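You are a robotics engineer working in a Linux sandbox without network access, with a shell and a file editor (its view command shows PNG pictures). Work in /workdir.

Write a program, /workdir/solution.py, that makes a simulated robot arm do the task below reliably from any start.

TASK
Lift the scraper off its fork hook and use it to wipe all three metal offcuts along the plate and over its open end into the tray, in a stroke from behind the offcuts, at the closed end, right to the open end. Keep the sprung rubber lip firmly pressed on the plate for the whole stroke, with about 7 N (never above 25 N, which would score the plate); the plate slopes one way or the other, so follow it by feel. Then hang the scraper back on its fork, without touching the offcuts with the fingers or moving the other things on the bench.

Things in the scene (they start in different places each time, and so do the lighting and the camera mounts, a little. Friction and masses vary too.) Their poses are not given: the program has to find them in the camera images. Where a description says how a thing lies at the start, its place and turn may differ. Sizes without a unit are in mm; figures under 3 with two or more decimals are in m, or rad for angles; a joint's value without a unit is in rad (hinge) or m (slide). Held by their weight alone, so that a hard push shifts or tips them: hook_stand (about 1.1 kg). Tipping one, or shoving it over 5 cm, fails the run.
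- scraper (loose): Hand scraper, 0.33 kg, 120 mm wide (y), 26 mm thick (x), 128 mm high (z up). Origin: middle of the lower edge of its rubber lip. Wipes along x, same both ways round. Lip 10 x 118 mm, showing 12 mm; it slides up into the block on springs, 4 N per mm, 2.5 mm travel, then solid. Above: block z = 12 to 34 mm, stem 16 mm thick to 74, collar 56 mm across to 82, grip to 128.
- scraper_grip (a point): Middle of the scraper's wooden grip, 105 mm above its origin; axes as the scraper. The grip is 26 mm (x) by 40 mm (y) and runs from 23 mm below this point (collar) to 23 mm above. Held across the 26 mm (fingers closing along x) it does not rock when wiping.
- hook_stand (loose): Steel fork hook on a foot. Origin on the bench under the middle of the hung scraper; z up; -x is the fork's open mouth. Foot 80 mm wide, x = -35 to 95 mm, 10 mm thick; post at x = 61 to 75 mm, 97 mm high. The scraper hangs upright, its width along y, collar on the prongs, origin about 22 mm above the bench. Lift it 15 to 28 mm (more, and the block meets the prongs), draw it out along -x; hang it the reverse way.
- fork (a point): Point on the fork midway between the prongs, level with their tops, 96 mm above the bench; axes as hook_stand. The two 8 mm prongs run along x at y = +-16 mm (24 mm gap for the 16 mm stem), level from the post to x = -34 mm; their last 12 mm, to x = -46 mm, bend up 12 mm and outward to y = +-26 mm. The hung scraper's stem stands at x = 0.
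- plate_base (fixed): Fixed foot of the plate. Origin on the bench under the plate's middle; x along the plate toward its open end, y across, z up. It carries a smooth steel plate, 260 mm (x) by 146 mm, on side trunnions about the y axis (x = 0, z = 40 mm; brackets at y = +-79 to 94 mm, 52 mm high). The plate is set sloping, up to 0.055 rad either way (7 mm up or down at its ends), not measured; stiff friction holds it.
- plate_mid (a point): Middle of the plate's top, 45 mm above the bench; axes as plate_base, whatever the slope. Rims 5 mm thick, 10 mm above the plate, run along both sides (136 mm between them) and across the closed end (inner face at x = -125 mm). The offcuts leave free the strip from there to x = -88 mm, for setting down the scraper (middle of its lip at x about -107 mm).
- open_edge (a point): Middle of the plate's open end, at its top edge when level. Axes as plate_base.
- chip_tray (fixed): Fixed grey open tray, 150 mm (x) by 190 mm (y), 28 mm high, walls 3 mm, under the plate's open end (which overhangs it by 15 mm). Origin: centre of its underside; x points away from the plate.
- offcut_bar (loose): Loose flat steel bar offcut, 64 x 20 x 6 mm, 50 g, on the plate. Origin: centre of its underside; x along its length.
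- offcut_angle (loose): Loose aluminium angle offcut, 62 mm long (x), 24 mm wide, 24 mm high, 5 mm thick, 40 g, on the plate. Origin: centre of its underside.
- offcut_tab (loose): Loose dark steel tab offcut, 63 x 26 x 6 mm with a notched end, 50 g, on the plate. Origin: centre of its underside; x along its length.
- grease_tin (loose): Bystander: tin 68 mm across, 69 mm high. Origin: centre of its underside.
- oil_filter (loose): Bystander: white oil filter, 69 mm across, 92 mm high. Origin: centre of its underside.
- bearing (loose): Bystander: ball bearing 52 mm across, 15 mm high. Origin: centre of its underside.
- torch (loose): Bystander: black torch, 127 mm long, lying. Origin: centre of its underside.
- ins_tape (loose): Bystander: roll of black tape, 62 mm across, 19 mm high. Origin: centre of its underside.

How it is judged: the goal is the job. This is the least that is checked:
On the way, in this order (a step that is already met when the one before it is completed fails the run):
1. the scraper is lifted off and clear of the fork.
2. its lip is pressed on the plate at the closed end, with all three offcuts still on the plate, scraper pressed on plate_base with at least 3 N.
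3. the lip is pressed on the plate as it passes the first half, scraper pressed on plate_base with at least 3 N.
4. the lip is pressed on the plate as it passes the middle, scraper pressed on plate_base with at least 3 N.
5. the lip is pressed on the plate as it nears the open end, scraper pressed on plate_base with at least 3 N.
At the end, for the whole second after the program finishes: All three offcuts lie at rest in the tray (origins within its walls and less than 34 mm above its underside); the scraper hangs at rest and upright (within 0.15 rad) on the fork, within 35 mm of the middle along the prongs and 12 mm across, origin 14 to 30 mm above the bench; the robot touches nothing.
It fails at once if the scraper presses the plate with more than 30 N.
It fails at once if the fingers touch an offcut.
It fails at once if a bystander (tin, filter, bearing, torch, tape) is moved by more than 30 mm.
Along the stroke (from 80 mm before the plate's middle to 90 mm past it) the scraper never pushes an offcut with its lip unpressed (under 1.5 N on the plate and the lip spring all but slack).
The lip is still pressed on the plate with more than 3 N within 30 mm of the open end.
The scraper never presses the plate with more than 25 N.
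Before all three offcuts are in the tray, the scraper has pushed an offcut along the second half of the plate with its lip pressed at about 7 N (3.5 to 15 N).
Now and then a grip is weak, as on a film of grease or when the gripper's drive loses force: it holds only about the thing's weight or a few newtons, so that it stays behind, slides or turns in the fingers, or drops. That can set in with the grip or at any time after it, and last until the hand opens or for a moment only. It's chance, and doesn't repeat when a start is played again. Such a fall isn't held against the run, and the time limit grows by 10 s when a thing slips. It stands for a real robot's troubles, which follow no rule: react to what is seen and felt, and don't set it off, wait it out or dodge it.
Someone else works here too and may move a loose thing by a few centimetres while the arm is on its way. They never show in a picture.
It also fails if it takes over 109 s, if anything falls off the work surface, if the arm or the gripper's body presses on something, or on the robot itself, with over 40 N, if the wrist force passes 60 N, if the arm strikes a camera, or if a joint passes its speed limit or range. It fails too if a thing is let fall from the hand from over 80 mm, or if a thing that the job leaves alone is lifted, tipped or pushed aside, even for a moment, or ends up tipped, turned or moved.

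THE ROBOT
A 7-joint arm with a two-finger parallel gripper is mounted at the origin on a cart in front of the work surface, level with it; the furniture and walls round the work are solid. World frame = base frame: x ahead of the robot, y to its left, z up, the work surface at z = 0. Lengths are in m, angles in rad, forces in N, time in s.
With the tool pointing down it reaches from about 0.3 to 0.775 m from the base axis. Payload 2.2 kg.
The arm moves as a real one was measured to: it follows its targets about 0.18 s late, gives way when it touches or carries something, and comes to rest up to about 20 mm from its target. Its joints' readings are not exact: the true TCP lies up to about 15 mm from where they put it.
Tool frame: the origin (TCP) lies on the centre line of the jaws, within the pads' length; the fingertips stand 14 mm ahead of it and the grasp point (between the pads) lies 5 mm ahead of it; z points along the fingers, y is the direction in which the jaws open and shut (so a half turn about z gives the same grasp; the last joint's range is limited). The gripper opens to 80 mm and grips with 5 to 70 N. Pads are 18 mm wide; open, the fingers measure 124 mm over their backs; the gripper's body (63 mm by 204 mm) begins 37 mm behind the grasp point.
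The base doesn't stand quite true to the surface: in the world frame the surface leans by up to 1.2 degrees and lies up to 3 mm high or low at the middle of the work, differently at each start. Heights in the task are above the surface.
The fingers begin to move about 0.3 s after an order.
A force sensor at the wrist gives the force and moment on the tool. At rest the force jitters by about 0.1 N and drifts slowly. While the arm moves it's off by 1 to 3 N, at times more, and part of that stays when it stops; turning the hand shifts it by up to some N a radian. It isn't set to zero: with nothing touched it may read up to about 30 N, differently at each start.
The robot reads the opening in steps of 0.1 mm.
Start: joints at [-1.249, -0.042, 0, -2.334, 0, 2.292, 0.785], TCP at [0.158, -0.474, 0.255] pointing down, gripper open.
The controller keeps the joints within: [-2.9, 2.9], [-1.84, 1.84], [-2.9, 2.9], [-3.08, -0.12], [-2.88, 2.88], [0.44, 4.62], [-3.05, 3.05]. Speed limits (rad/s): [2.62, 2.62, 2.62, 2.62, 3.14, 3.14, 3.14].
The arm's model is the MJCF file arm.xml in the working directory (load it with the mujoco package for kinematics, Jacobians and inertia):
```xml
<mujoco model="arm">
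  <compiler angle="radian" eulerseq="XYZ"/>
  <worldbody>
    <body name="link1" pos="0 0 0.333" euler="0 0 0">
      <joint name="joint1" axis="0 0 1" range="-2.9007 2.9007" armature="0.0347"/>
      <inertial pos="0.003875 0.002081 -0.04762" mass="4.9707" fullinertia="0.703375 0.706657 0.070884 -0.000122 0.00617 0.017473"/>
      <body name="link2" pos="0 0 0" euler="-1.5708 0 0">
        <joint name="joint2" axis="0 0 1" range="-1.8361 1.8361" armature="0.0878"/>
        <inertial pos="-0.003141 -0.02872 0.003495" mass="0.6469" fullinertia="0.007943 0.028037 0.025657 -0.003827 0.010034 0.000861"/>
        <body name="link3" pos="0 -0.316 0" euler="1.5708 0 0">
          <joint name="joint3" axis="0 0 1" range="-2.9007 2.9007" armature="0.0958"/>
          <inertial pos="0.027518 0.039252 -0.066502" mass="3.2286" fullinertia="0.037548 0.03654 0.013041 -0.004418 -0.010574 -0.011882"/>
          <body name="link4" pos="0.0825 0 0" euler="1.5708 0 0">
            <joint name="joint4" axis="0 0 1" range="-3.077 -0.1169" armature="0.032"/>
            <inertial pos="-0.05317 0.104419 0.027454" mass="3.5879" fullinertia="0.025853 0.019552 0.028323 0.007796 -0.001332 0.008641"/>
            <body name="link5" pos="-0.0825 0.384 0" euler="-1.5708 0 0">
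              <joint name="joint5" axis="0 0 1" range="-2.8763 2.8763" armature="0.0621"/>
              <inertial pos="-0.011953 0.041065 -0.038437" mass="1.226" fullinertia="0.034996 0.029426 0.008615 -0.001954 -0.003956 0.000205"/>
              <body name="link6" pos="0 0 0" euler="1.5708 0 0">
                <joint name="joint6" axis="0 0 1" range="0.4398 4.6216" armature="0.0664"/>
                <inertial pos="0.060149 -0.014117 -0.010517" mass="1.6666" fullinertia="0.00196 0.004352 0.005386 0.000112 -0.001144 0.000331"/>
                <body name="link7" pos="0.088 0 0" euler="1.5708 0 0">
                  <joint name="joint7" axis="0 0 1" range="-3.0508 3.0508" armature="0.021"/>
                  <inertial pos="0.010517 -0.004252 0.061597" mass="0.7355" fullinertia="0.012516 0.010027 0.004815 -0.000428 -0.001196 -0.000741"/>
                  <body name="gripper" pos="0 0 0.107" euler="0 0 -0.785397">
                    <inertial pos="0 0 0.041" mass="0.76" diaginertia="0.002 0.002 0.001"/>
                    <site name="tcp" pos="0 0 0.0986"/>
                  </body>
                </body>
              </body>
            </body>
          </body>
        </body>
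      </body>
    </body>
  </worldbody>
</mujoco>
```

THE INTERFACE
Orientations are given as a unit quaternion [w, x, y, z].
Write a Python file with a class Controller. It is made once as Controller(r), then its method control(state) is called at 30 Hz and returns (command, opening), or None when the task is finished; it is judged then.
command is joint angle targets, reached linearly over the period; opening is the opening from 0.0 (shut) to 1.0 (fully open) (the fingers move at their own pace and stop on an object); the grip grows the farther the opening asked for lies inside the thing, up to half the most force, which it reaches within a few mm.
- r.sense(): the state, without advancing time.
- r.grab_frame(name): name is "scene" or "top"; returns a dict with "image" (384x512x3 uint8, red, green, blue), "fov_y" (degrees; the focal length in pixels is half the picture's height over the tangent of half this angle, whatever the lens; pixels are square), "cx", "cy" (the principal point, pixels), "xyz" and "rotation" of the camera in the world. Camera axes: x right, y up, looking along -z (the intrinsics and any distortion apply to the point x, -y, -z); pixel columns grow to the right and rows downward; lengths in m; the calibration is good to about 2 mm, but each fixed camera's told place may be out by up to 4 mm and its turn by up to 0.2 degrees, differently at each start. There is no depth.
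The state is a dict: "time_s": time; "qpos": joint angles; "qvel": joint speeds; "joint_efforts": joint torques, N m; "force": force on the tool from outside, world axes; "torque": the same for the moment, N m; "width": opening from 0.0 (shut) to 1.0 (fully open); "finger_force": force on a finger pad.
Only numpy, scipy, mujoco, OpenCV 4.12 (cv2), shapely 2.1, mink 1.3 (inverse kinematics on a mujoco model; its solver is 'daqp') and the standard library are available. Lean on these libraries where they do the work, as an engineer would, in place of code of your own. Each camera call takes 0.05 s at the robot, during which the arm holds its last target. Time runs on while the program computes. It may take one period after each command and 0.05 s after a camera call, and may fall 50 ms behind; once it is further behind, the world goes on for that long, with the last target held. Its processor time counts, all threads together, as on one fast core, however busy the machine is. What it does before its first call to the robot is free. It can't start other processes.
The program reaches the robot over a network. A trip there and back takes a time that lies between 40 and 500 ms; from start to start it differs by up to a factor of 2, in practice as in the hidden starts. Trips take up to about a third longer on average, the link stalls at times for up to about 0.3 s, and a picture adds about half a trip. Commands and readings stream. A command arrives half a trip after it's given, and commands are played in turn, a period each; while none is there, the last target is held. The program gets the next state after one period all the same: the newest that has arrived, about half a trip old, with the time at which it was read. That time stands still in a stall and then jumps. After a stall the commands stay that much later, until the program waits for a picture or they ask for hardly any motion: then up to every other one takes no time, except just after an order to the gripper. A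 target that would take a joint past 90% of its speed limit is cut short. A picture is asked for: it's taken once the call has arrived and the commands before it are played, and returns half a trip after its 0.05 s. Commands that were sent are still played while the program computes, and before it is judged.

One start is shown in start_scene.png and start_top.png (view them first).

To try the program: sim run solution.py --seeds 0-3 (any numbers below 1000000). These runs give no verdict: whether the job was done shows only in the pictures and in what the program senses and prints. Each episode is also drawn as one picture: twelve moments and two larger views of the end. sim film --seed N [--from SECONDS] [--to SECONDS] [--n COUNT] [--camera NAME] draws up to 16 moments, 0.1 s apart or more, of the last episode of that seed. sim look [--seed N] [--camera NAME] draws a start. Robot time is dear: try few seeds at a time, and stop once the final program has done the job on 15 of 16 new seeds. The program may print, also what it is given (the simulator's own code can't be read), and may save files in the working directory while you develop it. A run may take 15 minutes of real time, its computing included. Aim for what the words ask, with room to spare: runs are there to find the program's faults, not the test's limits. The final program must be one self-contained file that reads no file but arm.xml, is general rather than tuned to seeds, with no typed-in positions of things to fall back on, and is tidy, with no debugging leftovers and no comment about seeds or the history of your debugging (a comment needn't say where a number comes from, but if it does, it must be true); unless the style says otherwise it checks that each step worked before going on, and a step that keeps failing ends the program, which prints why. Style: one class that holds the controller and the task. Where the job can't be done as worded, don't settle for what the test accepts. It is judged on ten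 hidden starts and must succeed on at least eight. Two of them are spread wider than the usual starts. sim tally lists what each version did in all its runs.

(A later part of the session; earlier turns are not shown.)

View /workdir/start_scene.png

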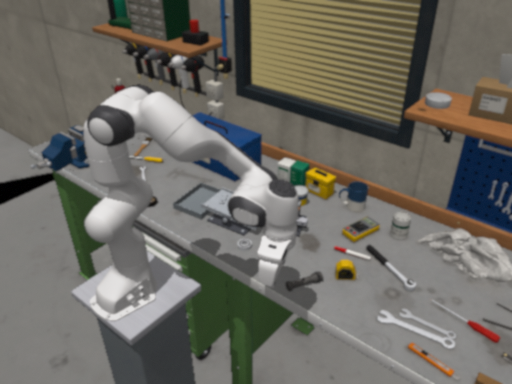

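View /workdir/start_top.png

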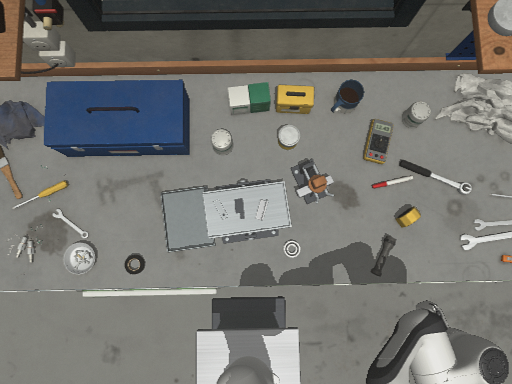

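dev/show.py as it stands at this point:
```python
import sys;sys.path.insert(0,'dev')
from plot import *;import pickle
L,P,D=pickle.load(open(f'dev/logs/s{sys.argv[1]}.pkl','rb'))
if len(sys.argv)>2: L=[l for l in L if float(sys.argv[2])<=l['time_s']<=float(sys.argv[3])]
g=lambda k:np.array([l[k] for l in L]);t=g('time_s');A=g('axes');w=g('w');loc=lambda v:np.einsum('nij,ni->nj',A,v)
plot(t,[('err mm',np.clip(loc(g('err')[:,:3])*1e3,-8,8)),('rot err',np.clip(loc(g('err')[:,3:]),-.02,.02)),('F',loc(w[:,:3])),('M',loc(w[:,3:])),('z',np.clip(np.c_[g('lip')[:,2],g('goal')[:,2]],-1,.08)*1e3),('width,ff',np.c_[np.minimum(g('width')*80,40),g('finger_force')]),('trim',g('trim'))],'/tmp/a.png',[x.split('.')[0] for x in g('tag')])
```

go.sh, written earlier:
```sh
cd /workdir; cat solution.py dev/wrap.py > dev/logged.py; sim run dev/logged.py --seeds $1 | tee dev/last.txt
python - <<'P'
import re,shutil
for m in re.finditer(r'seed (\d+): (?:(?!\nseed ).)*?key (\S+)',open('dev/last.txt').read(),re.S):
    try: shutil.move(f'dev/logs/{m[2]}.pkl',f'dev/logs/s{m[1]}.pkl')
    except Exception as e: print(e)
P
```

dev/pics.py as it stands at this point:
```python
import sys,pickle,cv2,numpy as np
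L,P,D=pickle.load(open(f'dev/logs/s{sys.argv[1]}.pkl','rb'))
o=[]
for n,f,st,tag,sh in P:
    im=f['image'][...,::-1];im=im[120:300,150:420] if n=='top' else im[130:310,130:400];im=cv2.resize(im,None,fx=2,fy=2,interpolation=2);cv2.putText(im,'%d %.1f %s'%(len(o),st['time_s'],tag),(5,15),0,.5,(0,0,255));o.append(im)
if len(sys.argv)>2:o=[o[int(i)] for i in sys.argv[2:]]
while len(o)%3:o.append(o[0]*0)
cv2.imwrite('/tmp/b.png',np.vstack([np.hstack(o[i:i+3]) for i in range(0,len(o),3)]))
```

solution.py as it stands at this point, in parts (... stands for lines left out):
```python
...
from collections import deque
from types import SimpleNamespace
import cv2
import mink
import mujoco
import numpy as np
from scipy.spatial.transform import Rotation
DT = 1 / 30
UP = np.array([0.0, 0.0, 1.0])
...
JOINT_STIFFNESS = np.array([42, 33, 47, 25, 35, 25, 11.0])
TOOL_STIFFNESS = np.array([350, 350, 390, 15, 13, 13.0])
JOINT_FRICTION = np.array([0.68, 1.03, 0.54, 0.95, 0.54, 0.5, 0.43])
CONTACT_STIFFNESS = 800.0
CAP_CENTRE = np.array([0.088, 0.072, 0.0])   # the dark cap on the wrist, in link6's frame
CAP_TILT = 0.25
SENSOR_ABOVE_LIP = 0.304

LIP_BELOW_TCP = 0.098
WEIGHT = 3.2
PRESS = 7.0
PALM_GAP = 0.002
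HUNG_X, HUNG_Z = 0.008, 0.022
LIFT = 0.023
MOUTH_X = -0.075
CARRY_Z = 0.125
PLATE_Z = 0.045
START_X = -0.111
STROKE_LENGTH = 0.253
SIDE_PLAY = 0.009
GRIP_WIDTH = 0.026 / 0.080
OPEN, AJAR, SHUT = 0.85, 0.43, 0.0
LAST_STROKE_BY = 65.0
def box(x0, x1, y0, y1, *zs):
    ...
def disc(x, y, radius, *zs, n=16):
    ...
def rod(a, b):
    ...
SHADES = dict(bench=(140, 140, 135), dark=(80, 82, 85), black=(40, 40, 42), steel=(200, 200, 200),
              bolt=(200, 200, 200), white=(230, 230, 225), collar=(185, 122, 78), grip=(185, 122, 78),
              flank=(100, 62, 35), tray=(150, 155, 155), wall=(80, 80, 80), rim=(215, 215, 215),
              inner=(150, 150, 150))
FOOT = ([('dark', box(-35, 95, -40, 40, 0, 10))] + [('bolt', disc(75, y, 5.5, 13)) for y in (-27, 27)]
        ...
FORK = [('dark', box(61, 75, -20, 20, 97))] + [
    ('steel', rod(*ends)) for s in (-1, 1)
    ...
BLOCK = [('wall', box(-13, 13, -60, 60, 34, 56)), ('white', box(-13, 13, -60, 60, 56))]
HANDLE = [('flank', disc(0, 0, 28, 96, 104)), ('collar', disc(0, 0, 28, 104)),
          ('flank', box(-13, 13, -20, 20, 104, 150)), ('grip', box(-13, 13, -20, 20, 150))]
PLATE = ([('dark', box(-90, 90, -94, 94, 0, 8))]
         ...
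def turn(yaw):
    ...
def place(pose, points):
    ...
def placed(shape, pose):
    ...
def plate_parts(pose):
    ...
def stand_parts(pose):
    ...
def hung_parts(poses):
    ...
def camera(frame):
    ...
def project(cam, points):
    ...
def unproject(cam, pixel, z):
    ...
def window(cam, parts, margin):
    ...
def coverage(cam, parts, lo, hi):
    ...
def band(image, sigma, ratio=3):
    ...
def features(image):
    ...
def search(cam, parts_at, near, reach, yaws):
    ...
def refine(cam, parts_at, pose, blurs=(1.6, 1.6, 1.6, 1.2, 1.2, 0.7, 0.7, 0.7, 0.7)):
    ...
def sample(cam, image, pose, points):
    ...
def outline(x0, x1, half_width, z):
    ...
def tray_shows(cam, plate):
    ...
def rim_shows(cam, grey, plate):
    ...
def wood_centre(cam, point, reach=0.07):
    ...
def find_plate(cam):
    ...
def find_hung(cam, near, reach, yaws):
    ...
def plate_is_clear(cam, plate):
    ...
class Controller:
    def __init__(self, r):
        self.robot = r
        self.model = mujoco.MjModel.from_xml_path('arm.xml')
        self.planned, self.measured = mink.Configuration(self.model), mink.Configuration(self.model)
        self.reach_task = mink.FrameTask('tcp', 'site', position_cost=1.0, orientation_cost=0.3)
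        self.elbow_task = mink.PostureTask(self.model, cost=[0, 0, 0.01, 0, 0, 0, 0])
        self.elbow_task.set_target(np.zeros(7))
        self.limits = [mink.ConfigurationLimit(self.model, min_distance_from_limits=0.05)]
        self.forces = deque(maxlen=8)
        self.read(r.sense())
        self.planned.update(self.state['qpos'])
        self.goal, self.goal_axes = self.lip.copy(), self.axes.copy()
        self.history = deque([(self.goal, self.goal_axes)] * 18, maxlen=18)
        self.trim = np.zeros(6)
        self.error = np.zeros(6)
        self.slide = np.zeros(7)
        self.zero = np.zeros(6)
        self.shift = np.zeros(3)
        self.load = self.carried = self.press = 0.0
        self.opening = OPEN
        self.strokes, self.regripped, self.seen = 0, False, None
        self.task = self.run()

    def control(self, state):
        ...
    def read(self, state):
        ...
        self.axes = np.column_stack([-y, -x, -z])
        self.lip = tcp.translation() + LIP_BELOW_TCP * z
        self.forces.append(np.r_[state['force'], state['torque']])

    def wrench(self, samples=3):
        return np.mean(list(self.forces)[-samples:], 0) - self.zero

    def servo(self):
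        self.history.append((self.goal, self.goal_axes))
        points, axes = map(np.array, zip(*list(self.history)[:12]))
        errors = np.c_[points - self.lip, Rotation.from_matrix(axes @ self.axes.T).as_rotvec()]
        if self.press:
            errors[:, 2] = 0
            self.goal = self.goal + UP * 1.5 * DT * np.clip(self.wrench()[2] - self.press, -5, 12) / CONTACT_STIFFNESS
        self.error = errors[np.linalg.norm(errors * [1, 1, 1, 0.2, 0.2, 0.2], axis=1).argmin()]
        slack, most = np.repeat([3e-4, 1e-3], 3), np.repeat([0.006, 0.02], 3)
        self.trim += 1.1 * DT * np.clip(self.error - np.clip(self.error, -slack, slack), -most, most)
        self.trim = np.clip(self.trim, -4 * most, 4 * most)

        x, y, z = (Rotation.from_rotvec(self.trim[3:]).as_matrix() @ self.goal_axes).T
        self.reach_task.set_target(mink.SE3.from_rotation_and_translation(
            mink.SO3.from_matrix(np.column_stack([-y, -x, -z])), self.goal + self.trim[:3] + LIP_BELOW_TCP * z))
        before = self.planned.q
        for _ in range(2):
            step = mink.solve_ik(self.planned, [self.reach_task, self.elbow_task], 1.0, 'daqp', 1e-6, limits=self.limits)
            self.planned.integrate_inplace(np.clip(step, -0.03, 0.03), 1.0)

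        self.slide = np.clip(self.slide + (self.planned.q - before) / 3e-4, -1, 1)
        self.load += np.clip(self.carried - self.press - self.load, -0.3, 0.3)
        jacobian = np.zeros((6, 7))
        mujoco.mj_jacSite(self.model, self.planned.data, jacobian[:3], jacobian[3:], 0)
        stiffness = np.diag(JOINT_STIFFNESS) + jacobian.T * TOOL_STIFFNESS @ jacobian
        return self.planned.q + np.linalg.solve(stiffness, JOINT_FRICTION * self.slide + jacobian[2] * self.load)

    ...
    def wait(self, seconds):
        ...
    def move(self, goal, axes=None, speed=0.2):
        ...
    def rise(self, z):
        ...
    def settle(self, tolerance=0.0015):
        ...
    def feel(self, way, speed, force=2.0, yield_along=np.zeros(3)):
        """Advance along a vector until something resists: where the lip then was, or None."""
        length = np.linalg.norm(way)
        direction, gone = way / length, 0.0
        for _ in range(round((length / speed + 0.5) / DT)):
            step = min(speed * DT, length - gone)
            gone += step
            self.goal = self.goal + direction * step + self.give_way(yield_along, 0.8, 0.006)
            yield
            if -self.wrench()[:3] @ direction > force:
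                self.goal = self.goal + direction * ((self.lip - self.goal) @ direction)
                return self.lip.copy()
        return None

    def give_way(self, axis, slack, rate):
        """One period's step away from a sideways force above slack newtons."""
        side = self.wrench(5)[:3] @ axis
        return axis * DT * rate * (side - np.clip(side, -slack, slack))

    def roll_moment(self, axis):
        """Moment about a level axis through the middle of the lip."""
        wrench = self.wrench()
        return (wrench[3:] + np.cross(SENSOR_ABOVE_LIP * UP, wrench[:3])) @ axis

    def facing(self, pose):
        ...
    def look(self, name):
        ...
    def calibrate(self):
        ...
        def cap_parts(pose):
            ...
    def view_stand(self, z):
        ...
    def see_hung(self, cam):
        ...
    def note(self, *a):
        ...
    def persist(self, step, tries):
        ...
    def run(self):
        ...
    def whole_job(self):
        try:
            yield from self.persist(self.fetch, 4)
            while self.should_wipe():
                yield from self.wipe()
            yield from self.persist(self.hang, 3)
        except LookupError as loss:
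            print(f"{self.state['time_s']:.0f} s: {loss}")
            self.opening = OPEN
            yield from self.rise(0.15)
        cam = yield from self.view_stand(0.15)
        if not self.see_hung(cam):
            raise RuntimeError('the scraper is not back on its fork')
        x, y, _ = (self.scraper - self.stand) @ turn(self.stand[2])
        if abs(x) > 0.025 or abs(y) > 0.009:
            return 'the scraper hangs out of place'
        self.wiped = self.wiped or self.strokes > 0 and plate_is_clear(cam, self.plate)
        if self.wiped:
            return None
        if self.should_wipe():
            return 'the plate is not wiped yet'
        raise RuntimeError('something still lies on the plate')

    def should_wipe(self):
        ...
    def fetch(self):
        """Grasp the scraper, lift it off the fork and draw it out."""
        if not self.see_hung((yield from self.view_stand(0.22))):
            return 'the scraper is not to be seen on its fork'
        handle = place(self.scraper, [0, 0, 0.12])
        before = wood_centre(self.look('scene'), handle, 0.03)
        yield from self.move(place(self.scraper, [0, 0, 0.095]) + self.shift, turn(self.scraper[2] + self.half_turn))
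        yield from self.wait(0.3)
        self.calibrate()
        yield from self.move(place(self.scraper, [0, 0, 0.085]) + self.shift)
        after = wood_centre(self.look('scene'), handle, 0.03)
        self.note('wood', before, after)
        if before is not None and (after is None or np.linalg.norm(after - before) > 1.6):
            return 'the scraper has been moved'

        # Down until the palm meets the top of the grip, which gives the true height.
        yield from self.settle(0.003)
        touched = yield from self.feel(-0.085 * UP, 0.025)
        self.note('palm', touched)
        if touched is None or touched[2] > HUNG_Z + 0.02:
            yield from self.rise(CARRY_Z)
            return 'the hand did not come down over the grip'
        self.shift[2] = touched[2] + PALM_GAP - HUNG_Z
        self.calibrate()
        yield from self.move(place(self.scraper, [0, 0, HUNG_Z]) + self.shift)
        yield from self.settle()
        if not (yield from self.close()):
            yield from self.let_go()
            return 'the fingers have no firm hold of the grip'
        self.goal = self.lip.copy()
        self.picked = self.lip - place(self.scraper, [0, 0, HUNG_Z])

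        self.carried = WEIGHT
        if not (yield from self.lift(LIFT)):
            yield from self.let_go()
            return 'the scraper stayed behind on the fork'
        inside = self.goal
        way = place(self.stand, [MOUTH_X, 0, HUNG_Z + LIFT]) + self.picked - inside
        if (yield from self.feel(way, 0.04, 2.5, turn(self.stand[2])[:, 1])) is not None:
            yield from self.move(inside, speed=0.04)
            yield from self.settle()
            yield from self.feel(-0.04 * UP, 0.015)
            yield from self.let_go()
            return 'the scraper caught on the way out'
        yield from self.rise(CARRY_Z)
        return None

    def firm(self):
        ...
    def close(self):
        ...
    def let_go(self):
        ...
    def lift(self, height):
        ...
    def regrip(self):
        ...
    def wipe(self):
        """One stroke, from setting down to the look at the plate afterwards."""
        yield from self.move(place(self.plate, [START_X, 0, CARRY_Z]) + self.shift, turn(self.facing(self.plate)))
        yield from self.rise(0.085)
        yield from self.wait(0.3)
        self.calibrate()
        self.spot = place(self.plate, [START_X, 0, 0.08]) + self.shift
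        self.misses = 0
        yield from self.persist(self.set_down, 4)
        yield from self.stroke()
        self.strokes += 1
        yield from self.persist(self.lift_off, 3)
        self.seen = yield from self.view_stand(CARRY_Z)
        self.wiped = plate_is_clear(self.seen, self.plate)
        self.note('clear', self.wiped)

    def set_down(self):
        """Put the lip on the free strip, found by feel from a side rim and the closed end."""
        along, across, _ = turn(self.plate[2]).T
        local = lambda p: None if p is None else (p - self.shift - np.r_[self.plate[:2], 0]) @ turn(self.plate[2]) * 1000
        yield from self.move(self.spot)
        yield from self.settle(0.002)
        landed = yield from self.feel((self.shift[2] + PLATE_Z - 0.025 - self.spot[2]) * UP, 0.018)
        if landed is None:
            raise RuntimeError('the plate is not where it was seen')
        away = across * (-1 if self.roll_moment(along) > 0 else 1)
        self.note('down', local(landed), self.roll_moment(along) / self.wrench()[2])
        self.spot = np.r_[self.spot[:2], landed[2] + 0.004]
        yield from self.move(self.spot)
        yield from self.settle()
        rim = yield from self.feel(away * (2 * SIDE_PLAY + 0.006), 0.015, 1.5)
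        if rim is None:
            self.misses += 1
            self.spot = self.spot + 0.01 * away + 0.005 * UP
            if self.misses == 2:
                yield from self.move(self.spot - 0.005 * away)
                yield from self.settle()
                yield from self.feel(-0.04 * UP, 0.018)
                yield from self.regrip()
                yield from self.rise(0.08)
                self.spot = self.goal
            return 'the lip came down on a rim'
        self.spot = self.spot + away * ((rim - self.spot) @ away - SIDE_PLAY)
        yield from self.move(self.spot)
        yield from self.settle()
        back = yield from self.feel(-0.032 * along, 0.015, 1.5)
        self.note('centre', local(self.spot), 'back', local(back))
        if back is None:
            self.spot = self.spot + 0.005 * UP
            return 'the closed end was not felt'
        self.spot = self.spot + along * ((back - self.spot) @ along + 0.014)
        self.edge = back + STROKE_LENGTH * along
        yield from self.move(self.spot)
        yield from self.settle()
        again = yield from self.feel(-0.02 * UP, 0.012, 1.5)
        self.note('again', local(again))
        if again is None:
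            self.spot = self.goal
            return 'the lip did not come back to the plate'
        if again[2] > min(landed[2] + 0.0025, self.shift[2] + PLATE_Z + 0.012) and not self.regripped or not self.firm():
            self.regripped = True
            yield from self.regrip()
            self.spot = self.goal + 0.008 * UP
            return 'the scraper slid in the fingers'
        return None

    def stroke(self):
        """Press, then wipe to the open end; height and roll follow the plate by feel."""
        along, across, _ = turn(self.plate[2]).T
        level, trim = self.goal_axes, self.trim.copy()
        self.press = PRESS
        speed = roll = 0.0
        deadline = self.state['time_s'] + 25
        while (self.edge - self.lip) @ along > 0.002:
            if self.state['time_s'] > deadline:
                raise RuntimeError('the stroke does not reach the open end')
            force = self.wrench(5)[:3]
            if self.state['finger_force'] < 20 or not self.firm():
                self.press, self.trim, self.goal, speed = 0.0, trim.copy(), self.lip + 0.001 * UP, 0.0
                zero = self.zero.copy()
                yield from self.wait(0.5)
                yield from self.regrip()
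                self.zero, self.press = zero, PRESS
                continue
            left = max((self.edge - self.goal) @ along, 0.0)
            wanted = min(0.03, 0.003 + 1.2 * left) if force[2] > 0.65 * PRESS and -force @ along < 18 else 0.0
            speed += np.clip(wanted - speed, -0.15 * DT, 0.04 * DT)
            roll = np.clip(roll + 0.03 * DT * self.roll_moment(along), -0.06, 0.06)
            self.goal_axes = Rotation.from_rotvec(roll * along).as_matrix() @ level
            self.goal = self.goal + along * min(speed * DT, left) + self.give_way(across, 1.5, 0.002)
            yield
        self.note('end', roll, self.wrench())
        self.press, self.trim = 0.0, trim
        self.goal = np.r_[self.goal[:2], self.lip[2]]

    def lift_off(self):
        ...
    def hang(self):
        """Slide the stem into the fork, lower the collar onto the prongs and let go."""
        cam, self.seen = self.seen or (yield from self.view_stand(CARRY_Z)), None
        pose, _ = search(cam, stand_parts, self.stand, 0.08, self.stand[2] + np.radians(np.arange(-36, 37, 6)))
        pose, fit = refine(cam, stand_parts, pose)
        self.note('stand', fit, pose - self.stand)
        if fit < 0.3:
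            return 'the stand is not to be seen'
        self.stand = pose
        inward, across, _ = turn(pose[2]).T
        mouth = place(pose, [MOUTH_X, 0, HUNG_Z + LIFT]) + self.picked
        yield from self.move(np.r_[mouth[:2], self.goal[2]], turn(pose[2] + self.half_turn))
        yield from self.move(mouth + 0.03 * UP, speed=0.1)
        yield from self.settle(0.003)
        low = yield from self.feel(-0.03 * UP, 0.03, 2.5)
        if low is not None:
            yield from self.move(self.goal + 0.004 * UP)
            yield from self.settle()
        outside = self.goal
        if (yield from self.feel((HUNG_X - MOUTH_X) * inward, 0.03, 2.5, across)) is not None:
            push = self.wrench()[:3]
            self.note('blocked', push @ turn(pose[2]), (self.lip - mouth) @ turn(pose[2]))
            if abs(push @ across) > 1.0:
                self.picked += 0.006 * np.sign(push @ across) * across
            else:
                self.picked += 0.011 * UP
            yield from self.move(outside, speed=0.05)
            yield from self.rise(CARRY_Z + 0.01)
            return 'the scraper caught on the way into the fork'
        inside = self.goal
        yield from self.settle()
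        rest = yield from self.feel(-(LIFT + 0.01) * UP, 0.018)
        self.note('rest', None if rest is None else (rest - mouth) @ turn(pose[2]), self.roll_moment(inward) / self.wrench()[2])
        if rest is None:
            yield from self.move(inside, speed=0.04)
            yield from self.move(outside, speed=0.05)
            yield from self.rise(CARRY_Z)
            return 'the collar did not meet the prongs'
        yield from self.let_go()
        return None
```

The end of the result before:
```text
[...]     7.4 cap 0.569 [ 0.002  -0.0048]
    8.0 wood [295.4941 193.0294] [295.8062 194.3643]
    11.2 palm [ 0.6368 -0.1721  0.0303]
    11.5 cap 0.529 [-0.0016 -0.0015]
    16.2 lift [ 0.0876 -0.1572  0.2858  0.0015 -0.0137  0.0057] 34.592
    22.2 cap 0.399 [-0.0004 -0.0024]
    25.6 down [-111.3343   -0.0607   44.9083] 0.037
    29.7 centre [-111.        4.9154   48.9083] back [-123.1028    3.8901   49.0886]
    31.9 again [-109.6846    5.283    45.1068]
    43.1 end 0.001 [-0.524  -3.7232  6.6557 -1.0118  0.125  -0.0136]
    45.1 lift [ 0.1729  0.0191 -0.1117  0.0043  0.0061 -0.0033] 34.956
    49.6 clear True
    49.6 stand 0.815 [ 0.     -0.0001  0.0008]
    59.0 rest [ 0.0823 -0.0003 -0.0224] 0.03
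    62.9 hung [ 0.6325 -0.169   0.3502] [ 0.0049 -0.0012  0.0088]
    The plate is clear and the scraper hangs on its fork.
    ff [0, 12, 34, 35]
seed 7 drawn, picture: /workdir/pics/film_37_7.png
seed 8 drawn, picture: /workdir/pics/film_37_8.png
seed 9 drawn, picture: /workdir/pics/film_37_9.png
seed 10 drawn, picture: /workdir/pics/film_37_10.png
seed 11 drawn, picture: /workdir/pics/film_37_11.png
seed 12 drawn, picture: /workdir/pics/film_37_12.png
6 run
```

```bash
cd /workdir; python - <<'E'
s=open('solution.py').read()
old=s[s.index("        if not self.see_hung((yield from self.view_stand(0.22))):"):s.index("        # Down until the palm")]
new='''        earlier = self.scraper
        if not self.see_hung((yield from self.view_stand(0.22))):
            return 'the scraper is not to be seen on its fork'
        false_alarm = self.alarmed and np.linalg.norm(self.scraper[:2] - earlier[:2]) < 0.003
        handle = place(self.scraper, [0, 0, 0.12])
        before = wood_centre(self.look('scene'), handle, 0.03)
        yield from self.move(place(self.scraper, [0, 0, 0.095]) + self.shift, turn(self.scraper[2] + self.half_turn))
        yield from self.wait(0.3)
        self.calibrate()
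        after = wood_centre(self.look('scene'), handle, 0.03)
        self.note('wood', before, after)
        self.alarmed = before is not None and not false_alarm and (after is None or np.linalg.norm(after - before) > 1.5)
        if self.alarmed:
            return 'the scraper seems to have been moved'

'''
s=s.replace(old,new).replace("""true height.
        yield from self.settle(0.003)""","""true height.
        yield from self.move(place(self.scraper, [0, 0, 0.085]) + self.shift)
        yield from self.settle(0.003)""").replace("self.strokes, self.regripped, self.seen = 0, False, None","self.strokes, self.regripped, self.alarmed, self.seen = 0, False, False, None")
open('solution.py','w').write(s)
import pickle,cv2,numpy as np
o=[]
for k in range(13):
    L,P,D=pickle.load(open(f'dev/logs/s{k}.pkl','rb'));T=[p[1]['image'] for p in P if p[0]=='top']
    o.append(cv2.resize(np.clip(128+T[-1].astype(int)-T[0],0,255).astype('u1')[110:300,110:400,::-1],None,fx=1.5,fy=1.5))
cv2.imwrite('/tmp/b.png',np.vstack([np.hstack(o[i:i+4]) for i in (1,5,9)]))
E
cat > dev/inject.py <<'E'

_Logged=Controller
class Controller(_Logged):
    PLAN=__PLAN__
    def control(s,st):
        out=super().control(st)
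        if out is None: return None
        if not hasattr(s,'todo'): s.todo=list(s.PLAN.get(s.key,[]));s.n=0;s.act=None
        q,op=out;tags=s._tag()
        if s.act is None and s.todo and all(t in tags for t in s.todo[0][0].split('.')) and op==0:
            s.n+=1
            if s.n>s.todo[0][1]: s.act=list(s.todo.pop(0)[2:]);s.n=0;print('%.1f INJECT'%st['time_s'],s.act)
        if s.act:
            if op>0 or s.act[1]<=0: s.act=None
            else: op=s.act[0]/80;s.act[1]-=1
        return q,op
E
cat > dev/inj.sh <<'E'
cd /workdir; cp dev/wrap.py /tmp/wrap0.py; sed "s/__PLAN__/$2/" dev/inject.py >> dev/wrap.py; bash dev/go.sh $1; cp /tmp/wrap0.py dev/wrap.py
E
bash dev/inj.sh 7-9 "{'0.4004':[('fetch.lift',0,26.6,999),('stroke',150,25.5,999)],'0.3960':[('wipe.move',20,26.2,2)],'0.4027':[('hang.move',10,26.2,2)]}"
```

View /tmp/b.png

```text
seed 7: ran (89.29 s, 2.22 s of it while the program computed)
  peaks (forces smoothed over 0.04 s; joint_speed as a share of its limit): {'wrist_N': 8.54, 'joint_speed': 0.27}
  printed:
    key 0.4004
    0.2 plate [0.5148 0.0093 1.3825]
    4.0 hung [ 0.4671 -0.2714  0.0221] [ 0.001   0.002  -0.0076]
    6.4 cap 0.583 [-0.0017 -0.003 ]
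    6.7 wood [283.9674 227.1739] [284.4226 227.631 ]
    10.6 palm [ 0.4662 -0.2722  0.0213]
    11.0 cap 0.551 [-0.0016 -0.001 ]
    13.4 INJECT [26.6, 999]
    16.9 lift [ 0.2199  0.0951 -0.1181  0.0088 -0.0016  0.0036] 0.24
    19 s: the scraper stayed behind on the fork
    20.8 hung [ 0.4671 -0.2715  0.0238] [-0.0013  0.002  -0.004 ]
    23.1 cap 0.578 [-0.0017 -0.0027]
    23.5 wood [283.5622 227.3459] [284.2189 227.9645]
    27.4 palm [ 0.4636 -0.2723  0.0213]
    27.8 cap 0.534 [-0.0016 -0.0009]
    32.5 lift [-0.1125 -0.0216  0.0542  0.0012  0.0028  0.0004] 34.691
    38.8 cap 0.393 [-0.0003 -0.0004]
    42.3 down [-111.2995    0.5578   44.0286] -0.046
    48.2 centre [-111.        4.1221   48.0286] back [-128.3822    3.7219   47.3669]
    50.3 again [-114.0645    5.2897   44.231 ]
    55.3 INJECT [25.5, 999]
    57 s: the grip has slipped; taking a new one
    67.8 end -0.017 [-0.7941 -5.9097  7.6368 -1.6105  0.2745 -0.0422]
    69.9 lift [-0.0333 -0.1777 -0.2778 -0.0011  0.002  -0.0023] 34.768
    74.3 clear True
    74.3 stand 0.641 [-0.     -0.0001 -0.007 ]
    83.8 rest [ 0.082  -0.0002 -0.0206] 0.03
    87.7 hung [ 0.4671 -0.2714  0.0233] [ 0.0072 -0.0001 -0.0074]
    The plate is clear and the scraper hangs on its fork.
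    ff [0, 1, 2, 3, 4, 5, 10, 12, 13, 14, 15, 33, 34, 35]
seed 8: ran (67.02 s, 1.86 s of it while the program computed)
  peaks (forces smoothed over 0.04 s; joint_speed as a share of its limit): {'wrist_N': 7.19, 'joint_speed': 0.32}
  printed:
    key 0.3960
    0.2 plate [0.5711 0.0992 1.6646]
    4.3 hung [ 0.5622 -0.2622  6.0232] [ 0.0022  0.0006 -0.0044]
    6.6 cap 0.391 [ 0.0006 -0.0026]
    6.9 wood [298.736  214.9326] [298.7161 215.5548]
    10.7 palm [ 0.5656 -0.2649  0.0263]
    11.0 cap 0.445 [-0.001   0.0014]
    16.2 lift [ 0.2842 -0.2406 -0.1792 -0.0007 -0.0067  0.0001] 34.308
    20.3 INJECT [26.2, 2]
    23.2 cap 0.472 [-0.0013  0.0004]
    26.9 down [-111.336    -0.387    39.9826] 0.038
    32.0 centre [-111.       -0.947    43.9826] back [-126.3384   -0.8865   44.2262]
    33.9 again [-113.1701   -0.4174   40.2479]
    44.4 end 0.012 [ 0.6309 -3.9723  7.2927 -1.2187 -0.0926  0.0082]
    46.4 lift [ 0.0724 -0.1946 -0.1622  0.0039 -0.0127 -0.0011] 34.844
    51.2 clear True
    51.2 stand 0.906 [-0.     -0.0002  0.0021]
    61.5 rest [ 0.0817  0.0001 -0.0224] 0.011
    65.4 hung [ 0.5622 -0.2623  6.0241] [ 0.0003 -0.0007  0.0079]
    The plate is clear and the scraper hangs on its fork.
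    ff [0, 1, 34, 35]
seed 9: ran (70.33 s, 2.03 s of it while the program computed)
  peaks (forces smoothed over 0.04 s; joint_speed as a share of its limit): {'wrist_N': 6.67, 'joint_speed': 0.28}
  printed:
    key 0.4027
    0.2 plate [0.4596 0.0795 1.7708]
    4.1 hung [ 0.5079 -0.2018  0.3335] [ 0.0047  0.0013 -0.0041]
    6.4 cap 0.562 [-0.0053 -0.0048]
    6.6 wood [279.5389 212.2073] [279.7442 213.1628]
    10.4 palm [ 0.5071 -0.2037  0.0267]
    10.6 cap 0.57 [-0.0055 -0.0022]
    15.2 lift [ 0.0355 -0.0628  0.1989 -0.0028 -0.014   0.002 ] 34.66
    21.8 cap 0.351 [-0.0057 -0.0021]
    25.0 down [-111.3681   -0.2485   47.1033] 0.041
    29.1 centre [-111.        2.9872   51.1033] back [-123.7       3.0872   51.4724]
    30.8 again [-109.9934    3.7178   47.4031]
    41.6 end 0.019 [ 1.2434 -4.2934  7.0722 -1.2083 -0.3135  0.0248]
    43.7 lift [-0.3007  0.0964 -0.0634  0.001   0.0077 -0.0039] 34.835
    48.1 clear True
    48.1 stand 0.816 [ 0.     -0.0003  0.0034]
    48.5 INJECT [26.2, 2]
    52.9 blocked [-2.7583  0.3446  0.6417] [ 0.0186 -0.0001  0.0006]
    55 s: the scraper caught on the way into the fork
    56.0 stand 0.81 [0.013  0.0032 0.0181]
    64.9 rest [ 0.0824 -0.0001 -0.0158] -0.003
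    68.7 hung [ 0.5208 -0.1985  0.35  ] [ 0.0052 -0.0004  0.0193]
    The plate is clear and the scraper hangs on its fork.
    ff [0, 6, 9, 28, 30, 35]
seed 7 drawn, picture: /workdir/pics/film_40_7.png
seed 8 drawn, picture: /workdir/pics/film_40_8.png
seed 9 drawn, picture: /workdir/pics/film_40_9.png
3 run
```

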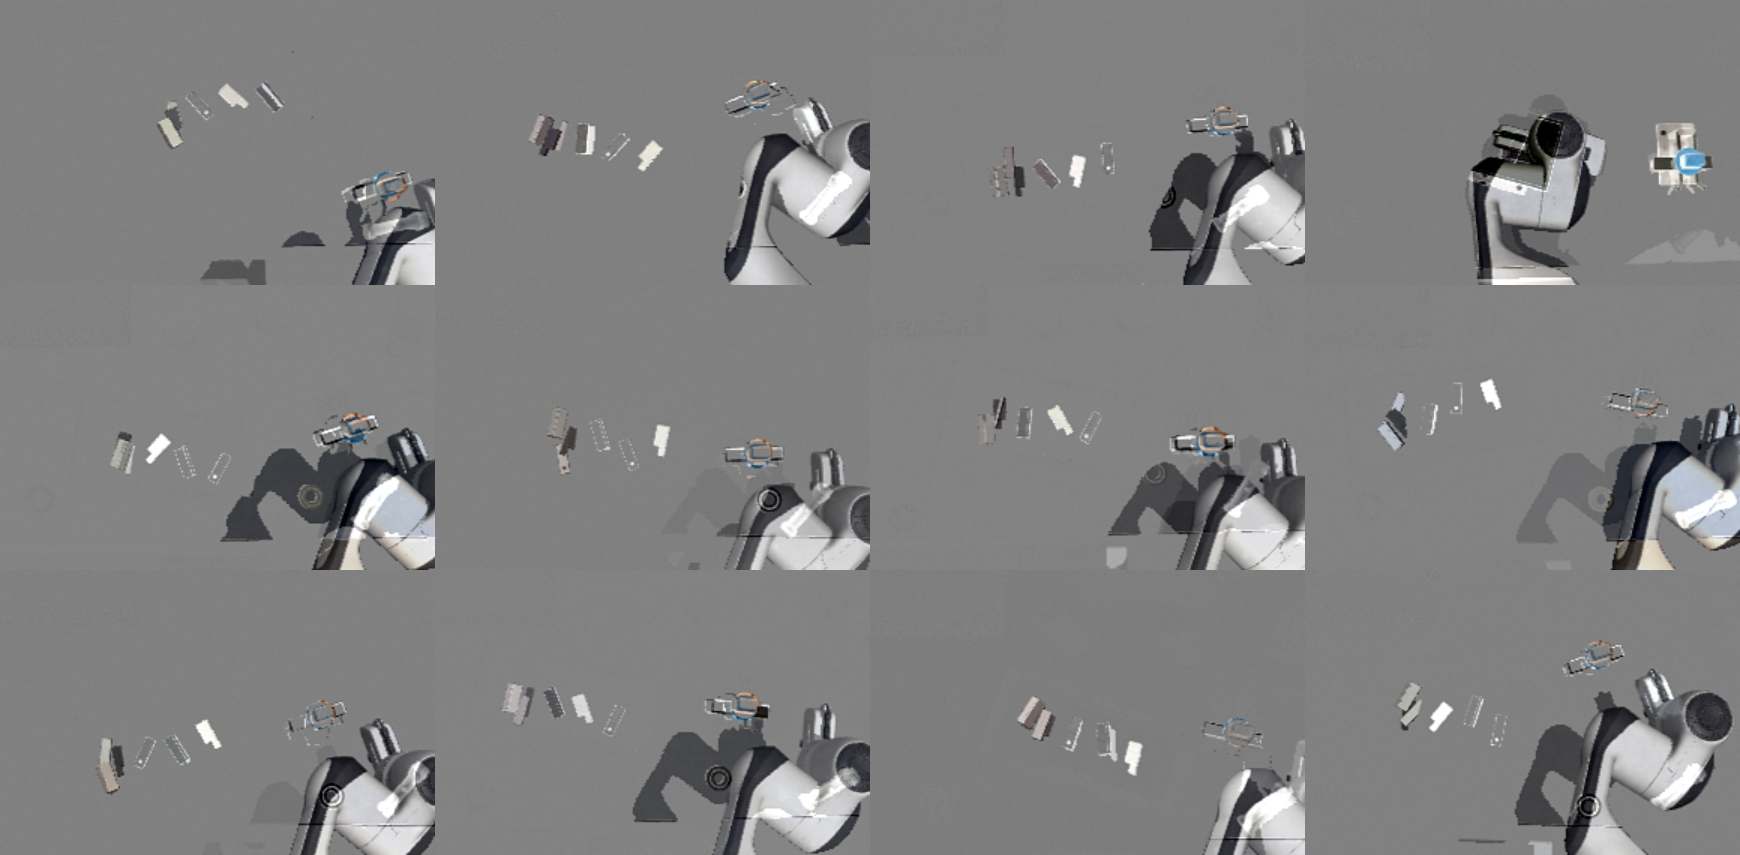

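```bash
cd /workdir; python - <<'E'
s=open('solution.py').read()
def rep(a,b,n=1):
    global s
    assert s.count(a)==n,(a,s.count(a)); s=s.replace(a,b)
rep('''    def servo(self):''','''    def force(self, samples=3):
        """Force on the scraper, its level part taken from the moment, which is the quieter signal."""
        wrench = self.wrench(samples)
        return np.cross(UP, wrench[3:]) / SENSOR_ABOVE_LIP + wrench[2] * UP

    def servo(self):''')
rep("if -self.wrench()[:3] @ direction > force:","if -self.force() @ direction > force:")
rep("side = self.wrench(5)[:3] @ axis","side = self.force(5) @ axis")
rep("self.give_way(across, 1.5, 0.002)","self.give_way(across, 2.0, 0.002)")
rep("self.give_way(yield_along, 0.8, 0.006)","self.give_way(yield_along, 0.4, 0.008)")
rep("def roll_moment(self, axis):","def roll_moment(self, axis, samples=3):")
rep("""        wrench = self.wrench()
        return (wrench[3:]""","""        wrench = self.wrench(samples)
        return (wrench[3:]""")
rep("self.feel(way, 0.04, 2.5,","self.feel(way, 0.035, NUDGE,")
rep("PRESS = 7.0","PRESS = 7.0\nNUDGE = 1.2")
a=s.index("        away = across * (-1");b=s.index("        self.note('centre'")
s=s[:a]+'''        yield from self.wait(0.25)
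        low_side = across * (1 if self.roll_moment(along, 8) > 0 else -1)
        self.note('down', local(landed), self.roll_moment(along, 8) / self.wrench(8)[2])
        self.spot = np.r_[self.spot[:2], landed[2] + 0.004]
        yield from self.move(self.spot)
        yield from self.settle()
        rim = yield from self.feel(low_side * (2 * SIDE_PLAY + 0.006), 0.015, NUDGE)
        if rim is None:
            self.misses += 1
            self.spot = self.spot - SIDE_PLAY * low_side + 0.004 * self.misses * (-1) ** self.misses * along + 0.004 * UP
            return 'the lip did not come down between the rims'
        self.spot = self.spot + low_side * ((rim - self.spot) @ low_side - SIDE_PLAY)
        yield from self.move(self.spot)
        yield from self.settle()
        back = yield from self.feel(-0.032 * along, 0.015, NUDGE)
'''+s[b:]
rep("""        if landed is None:
            raise RuntimeError('the plate is not where it was seen')
""","""        if landed is None:
            raise RuntimeError('the plate is not where it was seen')
        if self.misses == 3 or not self.firm():
            yield from self.regrip()
            landed = self.lip.copy()
""")
rep("self.persist(self.set_down, 4)","self.persist(self.set_down, 5)")
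rep("self.persist(self.hang, 3)","self.persist(self.hang, 4)")
rep("""            wanted = min(0.03, 0.003 + 1.2 * left) if force[2] > 0.65 * PRESS and -force @ along < 18 else 0.0
""","""            pressed = force[2] > 0.65 * PRESS
            lean = self.roll_moment(along, 8)
            flat = flat or pressed and abs(lean) < 0.025 * force[2] or self.state['time_s'] > began + 7
            wanted = min(0.03, 0.003 + 1.2 * left) if flat and pressed and -force @ along < 18 else 0.0
""")
rep("roll = np.clip(roll + 0.03 * DT * self.roll_moment(along), -0.06, 0.06)","roll = np.clip(roll + (0.025 if flat else 0.06) * DT * lean, -0.2, 0.2)")
rep("""        deadline = self.state['time_s'] + 25
""","""        flat, began = False, self.state['time_s']
""")
rep("self.state['time_s'] > deadline","self.state['time_s'] > began + 35")
rep("if self.state['finger_force'] < 20 or not self.firm():","if not self.firm():")
a=s.index("        if (yield from self.feel((HUNG_X");b=s.index("            yield from self.move(outside, speed=0.05)")
s=s[:a]+'''        if (yield from self.feel((HUNG_X - MOUTH_X) * inward, 0.03, NUDGE, across)) is not None:
            yield from self.wait(0.2)
            x, y, z = self.force(6) @ turn(pose[2])
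            self.note('blocked', x, y, z, (self.lip - mouth) @ turn(pose[2]))
            if abs(y) > 0.6 * abs(x):   # the stem met the side of the mouth
                self.picked += 0.007 * np.sign(y) * across
            else:                       # the collar met the tips or, pushed down, the block met the prongs
                self.picked += 0.012 * UP * (-1 if z < 0.5 * x else 1)
'''+s[b:]
open('solution.py','w').write(s)
E
bash dev/inj.sh 9-11 "{'0.4192':[('wipe.move',20,26.3,3)],'0.4027':[('hang.move',10,26.2,2)],'0.3784':[('lift_off',0,26.3,999)]}"; python dev/show.py 10 20 56
```

View /tmp/a.png

```text
seed 9: ran (63.91 s, 1.88 s of it while the program computed)
  peaks (forces smoothed over 0.04 s; joint_speed as a share of its limit): {'wrist_N': 6.25, 'joint_speed': 0.28}
  printed:
    key 0.4027
    0.2 plate [0.4596 0.0795 1.7708]
    4.1 hung [ 0.5079 -0.2018  0.3333] [ 0.0046  0.0013 -0.004 ]
    6.3 cap 0.565 [-0.0054 -0.0049]
    6.6 wood [279.5773 212.232 ] [279.7616 213.1977]
    10.3 palm [ 0.507  -0.2038  0.0267]
    10.6 cap 0.566 [-0.0053 -0.0023]
    15.2 lift [ 0.1058  0.1971  0.1915  0.     -0.0055 -0.0011] 34.716
    22.0 cap 0.363 [-0.0058 -0.0022]
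    25.5 down [-111.3221   -0.2323   47.1602] 0.042
    30.0 centre [-111.        4.4285   51.1602] back [-123.8347    5.3519   51.0938]
    31.8 again [-109.3004    4.2365   47.3585]
    43.0 end 0.017 [ 0.7923 -3.9102  7.0749 -1.1934 -0.2425  0.0145]
    45.0 lift [ 0.1585  0.2746  0.3348  0.0053 -0.006   0.0056] 34.823
    49.5 clear True
    49.5 stand 0.815 [-0.     -0.0003  0.0036]
    49.9 INJECT [26.2, 2]
    58.2 rest [ 0.0828 -0.0005 -0.0109] -0.046
    62.3 hung [ 0.5079 -0.2017  0.3329] [ 0.0067 -0.0017  0.0191]
    The plate is clear and the scraper hangs on its fork.
    ff [0, 1, 9, 35]
seed 10: ran (77.72 s, 1.96 s of it while the program computed)
  peaks (forces smoothed over 0.04 s; joint_speed as a share of its limit): {'wrist_N': 7.3, 'joint_speed': 0.29}
  printed:
    key 0.4192
    0.2 plate [0.5305 0.0982 1.3283]
    4.0 hung [ 0.5149 -0.2135  6.1391] [-0.0006  0.0004  0.0088]
    6.3 cap 0.518 [-0.0008 -0.0033]
    6.5 wood [281.0615 211.4804] [281.3128 212.1788]
    10.3 palm [ 0.5143 -0.2164  0.0259]
    10.5 cap 0.527 [-0.0002 -0.0019]
    15.1 lift [ 0.3107 -0.1773 -0.0298 -0.0042 -0.0109  0.0016] 34.498
    19.5 INJECT [26.3, 3]
    21.8 cap 0.499 [-0.0008 -0.0011]
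    24.3 down [-111.3631    0.2735   64.188 ] -0.052
    29.0 centre [-111.       -3.2694   68.188 ] back [-124.549    -5.123    68.0834]
    31.9 again [-111.0991   -3.5085   64.3461]
    32 s: the grip has slipped; taking a new one
    37 s: the scraper slid in the fingers
    38.7 down [-111.2199   -1.4563   50.0958] -0.041
    43.2 centre [-110.549    -3.6024   54.0958] back [-124.2403   -4.3347   54.1544]
    45.2 again [-111.2254   -2.8849   50.4163]
    56.2 end 0.002 [-0.8652 -4.4671  7.1555 -1.4138  0.3373  0.0214]
    58.2 lift [-0.2652 -0.1053  0.1369 -0.0023 -0.0004 -0.0001] 34.853
    62.9 clear True
    62.9 stand 0.777 [-0.     -0.0007  0.0075]
    72.4 rest [ 0.0823 -0.0003 -0.0222] -0.012
    76.2 hung [ 0.515  -0.2141  6.1477] [0.0044 0.0027 0.0736]
    The plate is clear and the scraper hangs on its fork.
    ff [0, 1, 2, 3, 7, 16, 34, 35]
seed 11: ran (75.26 s, 1.97 s of it while the program computed)
  peaks (forces smoothed over 0.04 s; joint_speed as a share of its limit): {'wrist_N': 11.01, 'joint_speed': 0.32}
  printed:
    key 0.3784
    0.2 plate [ 0.4628 -0.056   1.2432]
    4.0 hung [ 0.4865 -0.301   6.0708] [ 0.0053 -0.0004  0.0079]
    6.3 cap 0.514 [ 0.0038 -0.003 ]
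    6.6 wood [303.6181 226.4623] [303.6583 226.4322]
    10.4 palm [ 0.4953 -0.3056  0.0244]
    10.8 cap 0.598 [0.0039 0.0001]
    15.8 lift [-0.1613 -0.3464 -0.097   0.0045  0.0028 -0.0008] 34.221
    22.7 cap 0.511 [0.0046 0.0002]
    26.4 down [-111.2937    0.2561   42.2573] -0.039
    30.9 centre [-111.       -0.0793   46.2573] back [-124.3707   -0.413    46.7349]
    33.1 again [-110.6466    0.3876   42.4792]
    43.6 end -0.001 [-1.2127 -3.4358  6.7198 -0.942   0.3489 -0.0084]
    43.6 INJECT [26.3, 999]
    46.6 lift [0.0333 0.3237 0.0362 0.0145 0.0004 0.0034] 0.091
    48 s: the grip has slipped; taking a new one
    51 s: the scraper stayed behind on the plate
    53.9 lift [ 0.1272  0.1395 -0.0649 -0.0047 -0.0026  0.0011] 35.103
    58.4 clear True
    58.4 stand 0.872 [ 0.      0.0001 -0.0009]
    69.8 rest [ 0.0821  0.0002 -0.0242] 0.012
    73.7 hung [ 0.4865 -0.301   6.0707] [ 0.0038 -0.0009  0.014 ]
    The plate is clear and the scraper hangs on its fork.
    ff [0, 1, 2, 3, 4, 5, 11, 34, 35]
seed 9 drawn, picture: /workdir/pics/film_43_9.png
seed 10 drawn, picture: /workdir/pics/film_43_10.png
seed 11 drawn, picture: /workdir/pics/film_43_11.png
3 run
```

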